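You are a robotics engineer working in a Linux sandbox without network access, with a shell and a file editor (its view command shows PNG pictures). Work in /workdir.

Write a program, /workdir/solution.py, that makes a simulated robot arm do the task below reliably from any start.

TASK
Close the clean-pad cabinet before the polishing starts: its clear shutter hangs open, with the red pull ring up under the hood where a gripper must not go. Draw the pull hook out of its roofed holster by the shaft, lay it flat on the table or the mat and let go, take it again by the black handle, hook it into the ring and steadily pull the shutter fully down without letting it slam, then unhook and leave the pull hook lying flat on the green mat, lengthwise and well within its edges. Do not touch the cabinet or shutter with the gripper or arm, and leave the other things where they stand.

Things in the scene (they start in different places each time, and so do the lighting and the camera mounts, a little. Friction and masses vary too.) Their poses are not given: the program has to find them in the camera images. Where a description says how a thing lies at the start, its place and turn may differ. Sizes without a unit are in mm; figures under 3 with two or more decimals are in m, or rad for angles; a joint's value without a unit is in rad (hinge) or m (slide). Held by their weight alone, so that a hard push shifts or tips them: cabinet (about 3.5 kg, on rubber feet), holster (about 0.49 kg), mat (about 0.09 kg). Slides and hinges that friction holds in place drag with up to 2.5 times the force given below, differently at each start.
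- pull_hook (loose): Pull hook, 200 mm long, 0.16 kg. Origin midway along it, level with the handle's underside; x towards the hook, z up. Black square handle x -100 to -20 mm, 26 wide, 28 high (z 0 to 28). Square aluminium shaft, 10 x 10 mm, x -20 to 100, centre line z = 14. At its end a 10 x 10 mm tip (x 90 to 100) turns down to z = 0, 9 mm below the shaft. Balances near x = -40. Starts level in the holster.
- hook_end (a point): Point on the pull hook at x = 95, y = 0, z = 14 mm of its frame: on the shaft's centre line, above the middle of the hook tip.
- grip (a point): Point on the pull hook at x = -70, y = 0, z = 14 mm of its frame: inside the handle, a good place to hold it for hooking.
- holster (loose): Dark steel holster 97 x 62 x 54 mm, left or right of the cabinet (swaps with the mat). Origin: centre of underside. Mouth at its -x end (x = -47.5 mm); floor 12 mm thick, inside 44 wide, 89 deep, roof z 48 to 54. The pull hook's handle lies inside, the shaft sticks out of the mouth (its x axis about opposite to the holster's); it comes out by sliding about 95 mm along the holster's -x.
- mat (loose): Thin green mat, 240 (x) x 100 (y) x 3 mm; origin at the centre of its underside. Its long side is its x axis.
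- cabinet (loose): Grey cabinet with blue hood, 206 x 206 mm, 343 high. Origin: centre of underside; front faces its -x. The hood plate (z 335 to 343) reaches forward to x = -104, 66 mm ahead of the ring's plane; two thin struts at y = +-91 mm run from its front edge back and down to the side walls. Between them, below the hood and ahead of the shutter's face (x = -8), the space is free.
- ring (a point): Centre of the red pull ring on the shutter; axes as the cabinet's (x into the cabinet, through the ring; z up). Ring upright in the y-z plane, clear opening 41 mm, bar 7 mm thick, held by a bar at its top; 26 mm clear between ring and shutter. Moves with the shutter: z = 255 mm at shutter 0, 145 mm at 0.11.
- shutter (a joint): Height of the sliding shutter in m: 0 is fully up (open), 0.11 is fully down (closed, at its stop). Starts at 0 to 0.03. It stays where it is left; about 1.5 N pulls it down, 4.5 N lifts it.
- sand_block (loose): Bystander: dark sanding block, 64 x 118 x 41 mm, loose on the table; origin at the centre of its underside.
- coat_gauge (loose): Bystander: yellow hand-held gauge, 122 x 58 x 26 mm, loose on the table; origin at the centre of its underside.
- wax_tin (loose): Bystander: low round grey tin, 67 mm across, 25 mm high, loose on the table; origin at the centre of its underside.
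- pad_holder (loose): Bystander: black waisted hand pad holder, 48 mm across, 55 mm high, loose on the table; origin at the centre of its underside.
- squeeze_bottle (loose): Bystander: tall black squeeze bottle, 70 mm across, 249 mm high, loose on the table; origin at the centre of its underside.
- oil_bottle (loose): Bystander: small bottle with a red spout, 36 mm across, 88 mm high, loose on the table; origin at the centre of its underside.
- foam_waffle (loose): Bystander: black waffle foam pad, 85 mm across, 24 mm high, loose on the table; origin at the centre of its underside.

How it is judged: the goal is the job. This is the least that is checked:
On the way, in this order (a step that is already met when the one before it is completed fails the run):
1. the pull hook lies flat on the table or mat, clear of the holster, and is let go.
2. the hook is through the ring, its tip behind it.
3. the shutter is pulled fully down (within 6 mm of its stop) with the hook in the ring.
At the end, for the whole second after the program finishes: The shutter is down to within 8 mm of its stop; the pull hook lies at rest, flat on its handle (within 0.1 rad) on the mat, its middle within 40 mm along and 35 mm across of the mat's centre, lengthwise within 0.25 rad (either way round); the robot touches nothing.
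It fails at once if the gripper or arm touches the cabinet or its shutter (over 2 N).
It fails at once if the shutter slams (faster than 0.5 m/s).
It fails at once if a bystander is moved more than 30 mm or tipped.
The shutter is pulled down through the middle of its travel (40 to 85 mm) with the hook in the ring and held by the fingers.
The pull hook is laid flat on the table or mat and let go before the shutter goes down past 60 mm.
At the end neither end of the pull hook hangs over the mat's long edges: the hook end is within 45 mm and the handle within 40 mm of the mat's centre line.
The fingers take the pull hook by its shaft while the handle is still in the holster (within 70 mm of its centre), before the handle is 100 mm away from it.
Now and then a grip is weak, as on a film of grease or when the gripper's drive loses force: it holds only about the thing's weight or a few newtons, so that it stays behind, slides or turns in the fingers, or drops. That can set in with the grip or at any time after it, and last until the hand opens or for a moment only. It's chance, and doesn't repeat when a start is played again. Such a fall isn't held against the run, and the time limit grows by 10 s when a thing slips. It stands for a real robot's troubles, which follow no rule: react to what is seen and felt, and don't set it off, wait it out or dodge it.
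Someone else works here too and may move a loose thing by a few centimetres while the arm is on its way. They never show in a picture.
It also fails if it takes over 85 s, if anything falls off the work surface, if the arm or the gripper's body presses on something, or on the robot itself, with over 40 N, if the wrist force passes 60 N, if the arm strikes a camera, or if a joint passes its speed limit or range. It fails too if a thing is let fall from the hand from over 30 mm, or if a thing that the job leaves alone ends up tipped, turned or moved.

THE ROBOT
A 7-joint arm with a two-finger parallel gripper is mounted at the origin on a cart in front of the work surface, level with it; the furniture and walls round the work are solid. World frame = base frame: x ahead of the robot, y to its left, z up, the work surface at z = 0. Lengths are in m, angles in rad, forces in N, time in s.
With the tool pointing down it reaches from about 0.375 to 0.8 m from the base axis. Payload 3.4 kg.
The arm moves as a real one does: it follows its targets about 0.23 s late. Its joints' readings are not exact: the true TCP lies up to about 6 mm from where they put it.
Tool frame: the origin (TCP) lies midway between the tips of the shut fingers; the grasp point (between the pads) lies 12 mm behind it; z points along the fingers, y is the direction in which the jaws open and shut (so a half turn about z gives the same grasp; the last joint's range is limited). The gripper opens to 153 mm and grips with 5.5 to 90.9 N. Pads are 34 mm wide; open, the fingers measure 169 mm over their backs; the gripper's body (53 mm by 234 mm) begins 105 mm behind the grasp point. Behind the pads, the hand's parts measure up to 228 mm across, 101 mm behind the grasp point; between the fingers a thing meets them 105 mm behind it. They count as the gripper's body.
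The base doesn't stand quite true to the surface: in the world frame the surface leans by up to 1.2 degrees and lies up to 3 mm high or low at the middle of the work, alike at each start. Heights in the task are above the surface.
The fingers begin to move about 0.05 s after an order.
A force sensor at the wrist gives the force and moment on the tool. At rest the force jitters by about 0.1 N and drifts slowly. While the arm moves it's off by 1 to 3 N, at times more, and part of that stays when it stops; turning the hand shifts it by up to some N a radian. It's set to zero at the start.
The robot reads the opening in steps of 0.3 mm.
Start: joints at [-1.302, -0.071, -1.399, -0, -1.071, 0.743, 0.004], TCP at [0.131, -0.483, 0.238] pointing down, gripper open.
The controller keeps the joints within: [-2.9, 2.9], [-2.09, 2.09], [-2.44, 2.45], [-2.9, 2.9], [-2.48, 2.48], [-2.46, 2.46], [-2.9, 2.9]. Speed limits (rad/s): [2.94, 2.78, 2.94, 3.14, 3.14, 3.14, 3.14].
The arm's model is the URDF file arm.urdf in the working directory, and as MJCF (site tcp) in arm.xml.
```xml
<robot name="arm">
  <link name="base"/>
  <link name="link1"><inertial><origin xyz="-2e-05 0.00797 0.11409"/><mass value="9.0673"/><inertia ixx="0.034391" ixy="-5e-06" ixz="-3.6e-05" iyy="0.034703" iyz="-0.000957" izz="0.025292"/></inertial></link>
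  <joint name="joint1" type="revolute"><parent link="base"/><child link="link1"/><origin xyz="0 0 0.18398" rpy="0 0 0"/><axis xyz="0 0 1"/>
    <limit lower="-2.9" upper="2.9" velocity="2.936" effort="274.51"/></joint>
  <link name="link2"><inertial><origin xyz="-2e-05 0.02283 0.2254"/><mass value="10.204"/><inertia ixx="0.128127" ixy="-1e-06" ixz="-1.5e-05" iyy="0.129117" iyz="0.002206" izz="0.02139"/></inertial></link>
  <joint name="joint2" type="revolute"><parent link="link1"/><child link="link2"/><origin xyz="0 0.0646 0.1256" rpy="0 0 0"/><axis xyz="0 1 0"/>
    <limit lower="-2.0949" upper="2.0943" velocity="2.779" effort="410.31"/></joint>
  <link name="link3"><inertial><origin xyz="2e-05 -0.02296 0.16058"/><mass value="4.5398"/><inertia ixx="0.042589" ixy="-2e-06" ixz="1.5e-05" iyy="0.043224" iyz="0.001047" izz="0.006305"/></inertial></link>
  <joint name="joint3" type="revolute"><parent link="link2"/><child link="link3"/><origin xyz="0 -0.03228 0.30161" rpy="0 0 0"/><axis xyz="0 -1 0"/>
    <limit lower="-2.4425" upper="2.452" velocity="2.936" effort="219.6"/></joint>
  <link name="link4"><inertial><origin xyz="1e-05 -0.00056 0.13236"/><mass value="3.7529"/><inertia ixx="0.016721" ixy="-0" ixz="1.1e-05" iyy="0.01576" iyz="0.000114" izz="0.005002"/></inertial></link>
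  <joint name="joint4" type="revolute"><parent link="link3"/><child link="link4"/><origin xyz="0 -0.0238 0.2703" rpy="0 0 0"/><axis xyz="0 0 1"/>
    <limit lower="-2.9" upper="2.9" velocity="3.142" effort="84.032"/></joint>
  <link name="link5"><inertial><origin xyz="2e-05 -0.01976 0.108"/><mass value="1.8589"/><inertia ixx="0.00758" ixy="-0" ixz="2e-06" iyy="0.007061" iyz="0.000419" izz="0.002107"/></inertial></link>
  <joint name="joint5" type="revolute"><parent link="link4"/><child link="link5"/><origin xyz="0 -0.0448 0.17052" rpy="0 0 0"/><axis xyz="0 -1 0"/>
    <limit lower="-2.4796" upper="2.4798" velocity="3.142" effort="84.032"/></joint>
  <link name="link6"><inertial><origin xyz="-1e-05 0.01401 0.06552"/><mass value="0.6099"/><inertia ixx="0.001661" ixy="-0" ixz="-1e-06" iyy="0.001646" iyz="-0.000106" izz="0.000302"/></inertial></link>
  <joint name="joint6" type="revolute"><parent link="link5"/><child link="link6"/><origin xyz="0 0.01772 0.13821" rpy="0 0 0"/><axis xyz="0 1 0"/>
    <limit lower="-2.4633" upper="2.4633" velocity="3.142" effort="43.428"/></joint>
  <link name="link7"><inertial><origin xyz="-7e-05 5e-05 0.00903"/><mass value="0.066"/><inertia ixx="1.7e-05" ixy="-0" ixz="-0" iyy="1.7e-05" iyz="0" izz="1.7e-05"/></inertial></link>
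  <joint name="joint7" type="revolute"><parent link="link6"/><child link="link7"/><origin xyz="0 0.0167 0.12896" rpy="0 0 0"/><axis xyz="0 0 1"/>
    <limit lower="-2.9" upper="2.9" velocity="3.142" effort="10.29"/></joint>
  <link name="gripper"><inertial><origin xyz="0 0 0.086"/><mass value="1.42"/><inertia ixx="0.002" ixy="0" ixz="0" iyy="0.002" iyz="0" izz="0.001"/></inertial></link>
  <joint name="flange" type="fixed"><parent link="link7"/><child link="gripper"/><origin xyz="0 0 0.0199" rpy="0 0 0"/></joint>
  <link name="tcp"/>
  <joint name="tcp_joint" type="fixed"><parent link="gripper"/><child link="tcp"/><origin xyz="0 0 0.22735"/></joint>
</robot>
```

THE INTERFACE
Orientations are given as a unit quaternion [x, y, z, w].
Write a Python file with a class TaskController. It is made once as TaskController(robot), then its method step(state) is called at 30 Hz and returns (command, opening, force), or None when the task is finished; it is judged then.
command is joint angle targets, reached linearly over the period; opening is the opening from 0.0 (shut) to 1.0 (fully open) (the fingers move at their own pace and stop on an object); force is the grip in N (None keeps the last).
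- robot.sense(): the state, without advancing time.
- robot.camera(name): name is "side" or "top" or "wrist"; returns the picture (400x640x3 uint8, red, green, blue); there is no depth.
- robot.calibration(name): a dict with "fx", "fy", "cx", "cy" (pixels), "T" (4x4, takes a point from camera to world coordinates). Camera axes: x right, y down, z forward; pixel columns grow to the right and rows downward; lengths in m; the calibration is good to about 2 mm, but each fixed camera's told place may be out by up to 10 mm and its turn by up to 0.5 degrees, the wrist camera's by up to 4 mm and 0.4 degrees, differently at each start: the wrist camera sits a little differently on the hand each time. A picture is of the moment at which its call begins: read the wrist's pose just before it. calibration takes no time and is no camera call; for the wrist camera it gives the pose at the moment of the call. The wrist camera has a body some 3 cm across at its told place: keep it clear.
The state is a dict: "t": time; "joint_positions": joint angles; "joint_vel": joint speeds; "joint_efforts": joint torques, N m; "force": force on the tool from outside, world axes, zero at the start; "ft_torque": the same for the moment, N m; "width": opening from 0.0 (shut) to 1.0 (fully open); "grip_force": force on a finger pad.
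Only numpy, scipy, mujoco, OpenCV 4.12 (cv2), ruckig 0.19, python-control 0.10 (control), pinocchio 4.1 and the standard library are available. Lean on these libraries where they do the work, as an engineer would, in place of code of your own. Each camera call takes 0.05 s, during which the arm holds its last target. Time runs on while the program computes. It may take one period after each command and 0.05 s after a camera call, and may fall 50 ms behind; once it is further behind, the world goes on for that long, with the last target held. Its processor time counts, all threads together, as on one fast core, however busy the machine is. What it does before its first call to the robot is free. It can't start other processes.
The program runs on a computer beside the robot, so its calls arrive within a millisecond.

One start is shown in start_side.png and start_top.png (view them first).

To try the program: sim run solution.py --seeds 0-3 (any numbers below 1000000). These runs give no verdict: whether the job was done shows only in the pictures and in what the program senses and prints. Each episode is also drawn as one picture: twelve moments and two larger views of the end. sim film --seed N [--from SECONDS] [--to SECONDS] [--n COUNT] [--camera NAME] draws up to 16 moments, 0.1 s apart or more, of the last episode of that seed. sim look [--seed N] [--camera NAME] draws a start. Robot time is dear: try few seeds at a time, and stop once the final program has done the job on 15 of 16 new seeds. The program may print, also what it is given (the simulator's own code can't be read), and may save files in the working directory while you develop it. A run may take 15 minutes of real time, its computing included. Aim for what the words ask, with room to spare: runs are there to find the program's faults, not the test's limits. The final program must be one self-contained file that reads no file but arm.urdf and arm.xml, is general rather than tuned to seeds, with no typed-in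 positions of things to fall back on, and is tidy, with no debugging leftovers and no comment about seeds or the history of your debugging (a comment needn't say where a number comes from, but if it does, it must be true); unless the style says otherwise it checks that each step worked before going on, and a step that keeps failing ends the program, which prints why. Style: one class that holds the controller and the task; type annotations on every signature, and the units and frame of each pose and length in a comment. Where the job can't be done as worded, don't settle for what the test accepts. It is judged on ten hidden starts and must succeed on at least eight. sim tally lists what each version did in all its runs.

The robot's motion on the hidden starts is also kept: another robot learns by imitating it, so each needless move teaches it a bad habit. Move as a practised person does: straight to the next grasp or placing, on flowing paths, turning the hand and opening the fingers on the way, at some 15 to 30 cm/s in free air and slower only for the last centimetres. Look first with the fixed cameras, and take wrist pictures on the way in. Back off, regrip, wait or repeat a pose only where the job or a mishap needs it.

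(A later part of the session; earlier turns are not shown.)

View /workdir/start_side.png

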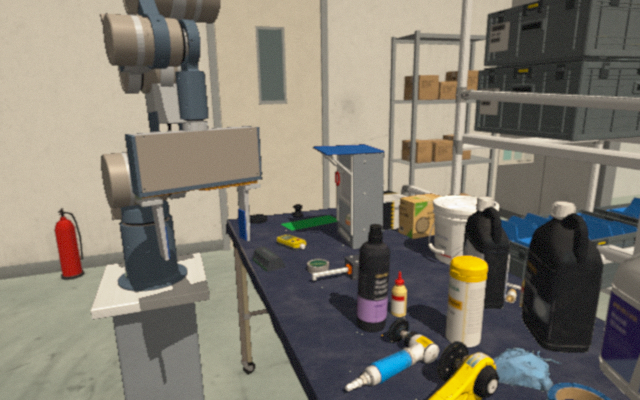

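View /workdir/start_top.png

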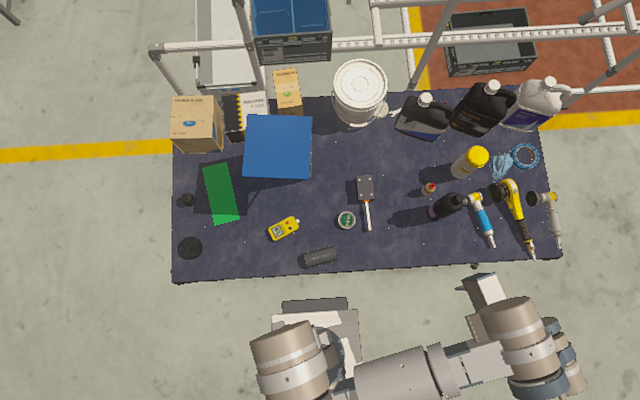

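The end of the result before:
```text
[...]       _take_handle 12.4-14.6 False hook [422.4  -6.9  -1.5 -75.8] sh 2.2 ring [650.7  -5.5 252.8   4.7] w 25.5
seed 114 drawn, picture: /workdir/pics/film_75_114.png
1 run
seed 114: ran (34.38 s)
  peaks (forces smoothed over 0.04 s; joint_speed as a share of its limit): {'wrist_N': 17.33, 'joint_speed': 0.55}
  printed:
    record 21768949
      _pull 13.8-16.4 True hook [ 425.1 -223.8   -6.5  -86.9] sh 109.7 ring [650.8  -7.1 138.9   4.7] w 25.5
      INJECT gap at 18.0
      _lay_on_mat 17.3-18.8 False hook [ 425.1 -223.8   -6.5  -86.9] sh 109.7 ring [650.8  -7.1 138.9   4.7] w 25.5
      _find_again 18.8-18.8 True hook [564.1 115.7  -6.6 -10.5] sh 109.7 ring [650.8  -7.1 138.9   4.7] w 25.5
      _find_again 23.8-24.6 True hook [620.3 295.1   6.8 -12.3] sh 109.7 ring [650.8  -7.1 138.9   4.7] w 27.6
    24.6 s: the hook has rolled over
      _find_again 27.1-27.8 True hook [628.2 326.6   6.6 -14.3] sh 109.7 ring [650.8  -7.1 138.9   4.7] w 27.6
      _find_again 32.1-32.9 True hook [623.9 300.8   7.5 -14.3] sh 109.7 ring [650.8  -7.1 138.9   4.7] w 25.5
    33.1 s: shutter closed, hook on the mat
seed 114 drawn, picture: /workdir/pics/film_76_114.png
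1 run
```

```bash
cd /workdir && wc -l solution.py && sed -n 1,420p solution.py
```

```bash
cd /workdir && sed -n 421,800p solution.py
```

```bash
cd /workdir && sed -n '801,$p' solution.py; cat inj.py iC.py ed.py dev.py
```

```text
1221 solution.py
"""Close the clean-pad cabinet with the pull hook.

Lengths are in m, angles in rad, forces in N, times in s. A "frame" is a 4x4 transform, into
the world unless a comment says otherwise. A "pose" is (x, y, z, yaw, pitch, roll) of the hand
in the world: its origin is the TCP; at zero angles the fingers point down, the jaws shut along
y and the wrist camera is on the +x side. A negative pitch points the fingers forward.
"""
from collections import deque
from itertools import product
from typing import Any, Callable, Generator, Optional

import cv2
import mujoco
import numpy as np
from ruckig import InputParameter, Ruckig, Trajectory
from scipy.ndimage import gaussian_filter1d
from scipy.optimize import least_squares
from scipy.spatial.transform import Rotation

Array = np.ndarray
View = dict[str, Any]                     # a calibration, with "image", "hand" frame, "close"
Action = Generator[None, None, bool]      # yields once per period; returns whether it worked
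Watch = Callable[[], bool]                # called every period of a move; True stops the move

PERIOD = 1 / 30
LAG = 0.25                                # the arm follows its targets this late
FAST, BRISK, STEADY, SLOW, CREEP = 0.27, 0.16, 0.065, 0.04, 0.013    # m/s
ACCELERATION, JERK = 0.8, 5.0             # m/s^2, m/s^3
TURN_RADIUS = 0.18                        # m of travel that one rad of turn counts as
JOINT_SPEED = 1.7                         # rad/s
LOOK_EVERY = 0.25                         # between pictures during a move
ROUNDS = 10                               # of taking or tipping the hook before giving up

FULL_OPENING, OPENING, PUSH_OPENING = 0.153, 0.058, 0.070            # between the pads
PAD_END = 0.0013                          # the blue of the pads ends this far behind the TCP
FIRM, LOOSE = 75.0, 8.0                   # grip forces
TOOL_IN_HAND = np.diag([-1.0, 1.0, -1.0])
LAST_JOINT_RANGE = 2.86
BODY_ROW = 305                            # below this the gripper hides the wrist camera's view
MARGIN = 0.03                             # wanted between the robot and tall things
HAND_BOXES = np.array([                   # centre and half size in the hand frame
    [0.0, 0.0, 0.030, 0.020, 0.038, 0.030],       # fingertips
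    [0.0, 0.0, 0.087, 0.020, 0.055, 0.027],       # roots of the fingers
    [0.0, 0.0, 0.170, 0.027, 0.117, 0.057],       # gripper body
    [0.075, -0.020, 0.207, 0.019, 0.019, 0.019],  # wrist camera
    [0.0, 0.0, 0.280, 0.045, 0.045, 0.050],       # flange
    [0.0, 0.0, 0.376, 0.090, 0.090, 0.048]])      # housing of the sixth joint

# In the pull hook's frame.
HOOK_BOX = np.array([[0.0, 0.0, 0.014, 0.100, 0.013, 0.014]])        # centre and half size
AXIS_Z, SHAFT_WIDTH, HANDLE_WIDTH, END_X = 0.014, 0.010, 0.026, 0.100
COLLAR = np.array([-0.015, 0.0, 0.0255])  # top of the orange collar in front of the handle
COLLAR_HALF = 0.005                       # half its length
TIP = np.array([0.095, 0.0, 0.0095])      # middle of the part that has to pass through the ring
HANDLE_GRASP = np.array([-0.041, 0.0, 0.0112, 0.0, -0.35, 0.0])      # hand pose: at the balance
SEATED_Z, SEATED_X = 0.012, -0.072        # height in the holster, and the holster's centre then
DRAW = 0.097                              # slide that frees the handle

# In the cabinet's frame.
HOOD_SIZE = np.array([0.206, 0.206, 0.008])
HOOD_X, HOOD_TOP = -0.001, 0.343
HOOD_SEEN_Z = 0.3375                      # on which the side camera's picture of it is centred
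RING_X, RING_OPEN_Z, TRAVEL = -0.038, 0.255, 0.110
HOOKED_DEPTH = 0.016                      # tip behind the ring's plane, midway to the shutter
RING_SLACK = 0.0194                       # drop from a centred tip until the shaft is on the ring

MAT_SIZE = np.array([0.240, 0.100, 0.003])
BOTTLE_RADIUS, BOTTLE_HEIGHT, LABEL_Z = 0.035, 0.249, 0.048
REACH = 0.85                              # things are sought this far from the base axis
MAP_ORIGIN, MAP_CELL, MAP_SHAPE = np.array([0.1, -0.75]), 0.004, (375, 200)   # world x, y


def frame(pose: Array) -> Array:
    """Frame(s) from pose(s)."""
    pose = np.asarray(pose, float)
    result = np.zeros(pose.shape[:-1] + (4, 4))
    result[..., :3, :3] = Rotation.from_euler("ZYX", pose[..., 3:]).as_matrix()
    result[..., :3, 3] = pose[..., :3]
    result[..., 3, 3] = 1.0
    return result


def level(x: float = 0.0, y: float = 0.0, z: float = 0.0, yaw: float = 0.0) -> Array:
    """A frame with its z axis upright."""
    return frame([x, y, z, yaw, 0.0, 0.0])


def heading(transform: Array) -> float:
    return float(np.arctan2(transform[1, 0], transform[0, 0]))


def wrap(angle: Array) -> Array:
    return (angle + np.pi) % (2 * np.pi) - np.pi


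def hand_pose(transform: Array) -> Array:
    """Pose(s) from frame(s), with the yaw wound the way the last joint reaches it."""
    position = transform[..., :3, 3]
    angles = Rotation.from_matrix(transform[..., :3, :3]).as_euler("ZYX")
    bearing = np.arctan2(position[..., 1], position[..., 0])
    angles[..., 0] = bearing + wrap(angles[..., 0] - bearing)
    return np.concatenate([position, angles], axis=-1)


def rolled(roll: float, lift: float = 0.0) -> Array:
    """A roll about the shaft's centre line and a lift, in the hook's frame."""
    return frame([0.0, 0.0, AXIS_Z + lift, 0.0, 0.0, roll]) @ level(z=-AXIS_Z)


def on_edge(roll: float) -> Array:
    """The hook tipped onto an edge of its handle, in the frame it has when lying flat."""
    return rolled(roll, HANDLE_WIDTH / 2 * abs(np.sin(roll)) + AXIS_Z * (np.cos(roll) - 1))


def raised(pose: Array, height: float) -> Array:
    return pose + [0.0, 0.0, height, 0.0, 0.0, 0.0]


def apply(transform: Array, points: Array) -> Array:
    return np.asarray(points) @ transform[:3, :3].T + transform[:3, 3]


def project(view: View, points: Array) -> Array:
    """Pixels (column, row) of world points."""
    local = (points - view["T"][:3, 3]) @ view["T"][:3, :3]
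    depth = np.maximum(local[..., 2:], 0.01)
    return local[..., :2] / depth * [view["fx"], view["fy"]] + [view["cx"], view["cy"]]


def ray(view: View, pixels: Array) -> Array:
    """World directions through pixels."""
    flat = (np.asarray(pixels) - [view["cx"], view["cy"]]) / [view["fx"], view["fy"]]
    return np.concatenate([flat, np.ones_like(flat[..., :1])], axis=-1) @ view["T"][:3, :3].T


def at_height(view: View, pixels: Array, z: float) -> Array:
    """World points at height z that are seen in the pixels."""
    eye, direction = view["T"][:3, 3], ray(view, pixels)
    return eye + direction * (z - eye[2]) / direction[..., 2:]


def sample(view: View, points: Array) -> Array:
    """Colours at a 2-D grid of world points; black outside the picture."""
    pixels = project(view, points).astype(np.float32)
    return cv2.remap(view["image"], pixels, None, cv2.INTER_LINEAR)


def tint(colours: Array, name: str) -> Array:
    """How strongly colours show a tint, whatever their brightness."""
    r, g, b = colours[..., 0], colours[..., 1], colours[..., 2]
    if name == "orange":
        return np.minimum(r - g, 2 * (g - b)) / (r + 20)
    if name == "red":
        return (r - np.maximum(g, b) - np.abs(g - b)) / (r + 20)
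    if name == "green":
        return (g - np.maximum(r, b)) / (g + 20)
    if name == "table":
        return (b - r - np.abs(r - g)) / (b + 10)
    if name == "purple":
        return (np.minimum(r, b) - g) / (g + 20)
    return (b - (r + g) / 2) / (b + 10)


def peak(values: Array) -> float:
    """Index of the largest value, refined by a parabola."""
    i = int(np.clip(np.argmax(values), 1, len(values) - 2))
    before, top, after = values[i - 1:i + 2]
    return i + float(np.clip(0.5 * (after - before) / max(2 * top - before - after, 1e-9), -1, 1))


class TaskController:
    """Runs the job as a script that yields once per control period."""

    def __init__(self, robot: Any) -> None:
        self.robot = robot
        self.model = mujoco.MjModel.from_xml_path("arm.xml")
        self.data = mujoco.MjData(self.model)
        self.state: dict[str, Any] = {}
        self.wrenches: deque[Array] = deque(maxlen=11)   # latest force and moment, world axes
        self.joints = np.zeros(7)                        # latest command
        self.wrist_bend = 0.0                            # fifth joint's angle: the spare freedom
        self.opening, self.force = OPENING, FIRM

        self.goal = np.zeros(6)                          # pose at which all strokes end
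        self.strokes: list[tuple[float, Trajectory, Array]] = []     # start, progress, change
        self.end_time = 0.0                              # of the latest move
        self.braking = 0.0                               # time that move takes to stop
        self.look_time = -np.inf

        self.hook = np.eye(4)                            # frame of the hook where it last lay
        self.laid_z: Optional[float] = None              # its height by touch, until it is taken
        self.roll_way = 0                                # +1, -1: it must roll to its +y, -y side
        self.seat: Optional[Array] = None                # its frame in the holster
        self.held: Optional[Array] = None                # its frame in the hand's, while gripped
        self.held_width = 0.0
        self.cabinet, self.mat = np.eye(4), np.eye(4)    # frames
        self.ring = np.eye(4)                            # frame, as the hook has to aim for it
        self.shutter = 0.0                               # how far down it is
        self.bottle: Optional[Array] = None              # world point on the tall bottle's axis
        self.clutter = np.zeros(MAP_SHAPE, np.uint8)     # cells that are not bare table
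        self.map_origin = MAP_ORIGIN.copy()              # world x, y of its first cell
        self.top_error: Optional[Array] = None           # world shift that the top camera needs
        self.wrist_error = np.eye(4)                     # shift, in the hand, for the wrist camera
        self.script = self._job()

    def step(self, state: dict[str, Any]) -> Optional[tuple[Array, float, float]]:
        self.state = state
        self.wrenches.append(np.r_[state["force"], state["ft_torque"]])
        try:
            next(self.script)
        except StopIteration:
            return None
        except RuntimeError as reason:
            self._say(f"giving up: {reason}")
            return None
        self.joints = self._solve(self._target(self._now() + PERIOD), self.joints)
        return self.joints, self.opening / FULL_OPENING, self.force

    # ---------------------------------------------------------------- the job

    def _job(self) -> Action:
        self.joints = np.array(self.state["joint_positions"])
        self.wrist_bend = self.joints[4]
        self.goal = hand_pose(self._hand())
        self._survey()
        closed = False
        for _ in range(ROUNDS):
            if self._can_tip_over():
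                yield from self._tip_over()
            elif not self._handle_free():
                if (yield from self._draw_and_lay()):
                    continue
            elif (yield from self._take_handle()):
                on_side = self.held_width > HANDLE_WIDTH + 0.0006
                if not (closed or on_side or self.roll_way):
                    closed = yield from self._close()
                yield from self._lay_on_mat()
            yield from self._find_again()
            if closed and self._tidy():
                yield from self._settle()
                self._say("shutter closed, hook on the mat")
                return True
        raise RuntimeError("the hook would not lie flat and central on the mat" if closed
                           else "the shutter could not be pulled down" if self._handle_free()
                           else "the hook could not be laid where its handle is free")

    def _survey(self) -> None:
        """Find everything with the fixed cameras."""
        self._register_wrist()
        top, side = self._look("top"), self._look("side")
        hook = self._find_hook(top, SEATED_Z)
        mat = self._find_plate(top, "green", MAT_SIZE, MAT_SIZE[2])
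        hood = self._find_plate(top, "blue", HOOD_SIZE, HOOD_TOP)
        for name, found in (("pull hook", hook), ("mat", mat), ("cabinet", hood)):
            if found is None:
                raise RuntimeError(f"the {name} is not in sight")
        self.hook, self.mat = hook, mat
        self.cabinet = hood @ level(-HOOD_X, 0.0, -HOOD_TOP)
        ring = self._see_ring(side)
        if ring is None:
            raise RuntimeError("the ring is not in sight")
        self.shutter = ring[1]
        self.ring = self.cabinet @ level(RING_X, 0.0, RING_OPEN_Z - self.shutter)
        self.bottle = self._find_bottle(top, side)
        self._map_clutter(top)

    def _draw_and_lay(self) -> Action:
        """Take the shaft, slide the handle out, lay the hook on bare table and let go."""
        if not (yield from self._take(self._plan_shaft_grasp, SHAFT_WIDTH, 0.10)):
            return False
        if self.seat is None:
            self.seat = self.hook
        drawn = self._drawn(self.hook)
        out = self.goal + np.r_[drawn[:3, 3] - self.hook[:3, 3], 0.0, 0.0, 0.0]
        yield from self._go(raised(self.goal, 0.003), SLOW)
        if not (yield from self._go(raised(out, 0.003), 0.13, self._slipped)) or self._slipped(True):
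            self._halt()
            yield from self._release()
            return False
        if self._width() < SHAFT_WIDTH + 0.0008:         # the jaws have squared the shaft up
            self.held = self.held @ rolled(-hand_pose(self.held)[5])
        upright = on_edge(hand_pose(self.held)[5]) @ np.linalg.inv(self.held)
        laid = hand_pose(self._plan_spot(drawn, upright) @ upright)
        if (yield from self._go(raised(laid, 0.006), FAST, lambda: self._bumped(8.0, 1.0) or self._slipped())):
            return (yield from self._set_down(laid))
        yield from self._release()
        return False

    def _take_handle(self) -> Action:
        return (yield from self._take(lambda: frame(HANDLE_GRASP), HANDLE_WIDTH, 0.04))

    def _take(self, plan: Callable[[], Array], width: float, hover: float) -> Action:
        """Grip the hook from above; plan gives the hand's frame in the hook's frame."""
        grasp, planned_for = plan(), self.hook
        seen = False
        heights = [] if self.laid_z is None else [(self.laid_z, 8.0)]    # with weights
        self.laid_z = None

        def pose() -> Array:
            return self._within_last_joint(hand_pose(self.hook @ grasp))

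        def track() -> bool:
            nonlocal grasp, planned_for, seen
            if self._due() and np.linalg.norm(self._hand()[:2, 3] - self.hook[:2, 3]) < 0.2:
                found = self._find_hook(self._look("wrist"), self.hook[2, 3])
                if found is not None:
                    blur = 0.2 + np.linalg.norm(self.state["joint_vel"])
                    heights.append((found[2, 3], blur ** -2))
                    found[2, 3] = np.average([z for z, _ in heights], weights=[w for _, w in heights])
                    self._register_top(found[:3, 3] - self.hook[:3, 3])
                    before, self.hook, seen = pose(), found, True
                    if np.linalg.norm(found[:2, 3] - planned_for[:2, 3]) > 0.02:
                        grasp, planned_for = plan(), found
                    self._nudge(pose() - before)
            return False

        self._open(pose())
        if np.linalg.norm(self.goal[:2] - pose()[:2]) > 0.1:
            hover = max(hover, 0.10)
        if self.goal[2] < pose()[2] + hover - 0.01:
            yield from self._go(np.r_[self.goal[:2], pose()[2] + hover, self.goal[3:]], BRISK, track)
        yield from self._travel(lambda: raised(pose(), hover), track)
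        self._open(pose())
        if hover > 0.05:
            self._check_cabinet()
            yield from self._go(raised(pose(), 0.04), BRISK, track)
        if not seen:
            yield from self._settle(track)
        if not seen:
            self._say("the wrist camera does not see the hook")
            return False
        if not (yield from self._reach(pose(), STEADY, lambda: self._bumped(8.0, 0.8) or track(), 0.15)):
            if self._hand()[2, 3] > pose()[2] + 0.008:
                self._say("the fingers met something on the way down")
                return False
            yield from self._reach(raised(self.goal, 0.003), SLOW)

        self.opening = 0.0
        self._check_cabinet()
        deadline = self._now() + 0.8
        while self._weak() and self._now() < deadline:
            yield
        yield
        self.held_width = self._width()
        if not width - 0.002 < self.held_width < width + 0.006 or self._weak():
            self._say(f"poor grip: {self.held_width * 1e3:.0f} mm, {self.state['grip_force']:.0f} N")
            yield from self._release()
            return False
        held = hand_pose(np.linalg.inv(self._hand()) @ self.hook)
        self.held = frame([held[0], 0.0, held[2], 0.0, held[4], -np.arcsin(grasp[2, 1])])
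        self.held[1, 3] = -self.held[1, 2] * AXIS_Z      # the jaws centre it and turn it straight
        return True

    def _close(self) -> Action:
        """Hook in, pull and unhook; again if the ring got away while the hook stayed as it was held."""
        held = self.held
        for _ in range(2):
            if not (yield from self._hook_in()):
                return False
            closed = yield from self._pull()
            yield from self._unhook()
            if closed or self.held is not held or self._dropped() or self._weak():
                return closed
        return False

    def _hook_in(self) -> Action:
        """Carry the hook to the ring, line it up by the fixed cameras and pass the tip through."""
        fixes: list[Array] = []

        def aim(depth: float) -> Array:
            return self._tip_pose(self.ring @ level(depth))

        def tip() -> Array:
            """The tip in the ring's frame."""
            return apply(np.linalg.inv(self.ring) @ self._hand() @ self.held, TIP)

        def line_up() -> bool:
            if self._dropped():
                return True
            if np.linalg.norm(tip()[1:]) < 0.02 and self._due():
                fix = self._fix_ring()
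                if fix is not None:
                    fixes.append(fix)
                    before = aim(0.0)
                    self.ring = level(*np.mean(fixes[-3:], axis=0), heading(self.cabinet))
                    self._nudge(aim(0.0) - before)
            return False

        self.ring = self.cabinet @ level(RING_X, 0.0, RING_OPEN_Z - self.shutter)
        if self.goal[2] < 0.07 and not (yield from self._go(raised(self.goal, 0.09), FAST, self._slipped)):
            return False
        if not (yield from self._travel(lambda: aim(-0.11), self._slipped)):
            return False
        for _ in range(2):
            fixes.clear()
            yield from self._go(aim(-0.022), STEADY * 1.2, line_up)
            if len(fixes) < 2 or np.linalg.norm(fixes[-1] - fixes[-2]) > 0.005:
                yield from self._settle(line_up, 2 * LOOK_EVERY + LAG)
            if len(fixes) < 2 or self._dropped() or self._weak():
                self._say("the hook is not held as it should be in front of the ring")
                return False
            if (yield from self._reach(aim(HOOKED_DEPTH), SLOW, lambda: self._bumped(6.0, 0.4), 0.05)):
                return True
            depth = tip()[0]
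            if depth > HOOKED_DEPTH / 2:                 # through the ring and at the shutter
                self.ring = self.ring @ level(depth - 0.007 - HOOKED_DEPTH)
                return (yield from self._go(aim(HOOKED_DEPTH), SLOW))
            self._say("the tip met the ring")
            yield from self._go(aim(-0.07), 0.10)
        return False

    def _pull(self) -> Action:
        """Pull the shutter down to its stop; the side camera checks that the ring follows."""
        start, aimed = self.shutter, self.ring
        stop = self._tip_pose(aimed @ level(HOOKED_DEPTH, 0.0, start - TRAVEL - RING_SLACK))
        free = self._push()

        def ring_lag() -> float:
            """How far the ring is above where the hook, as it is held, would have taken it."""
            side = self._look("side")
```

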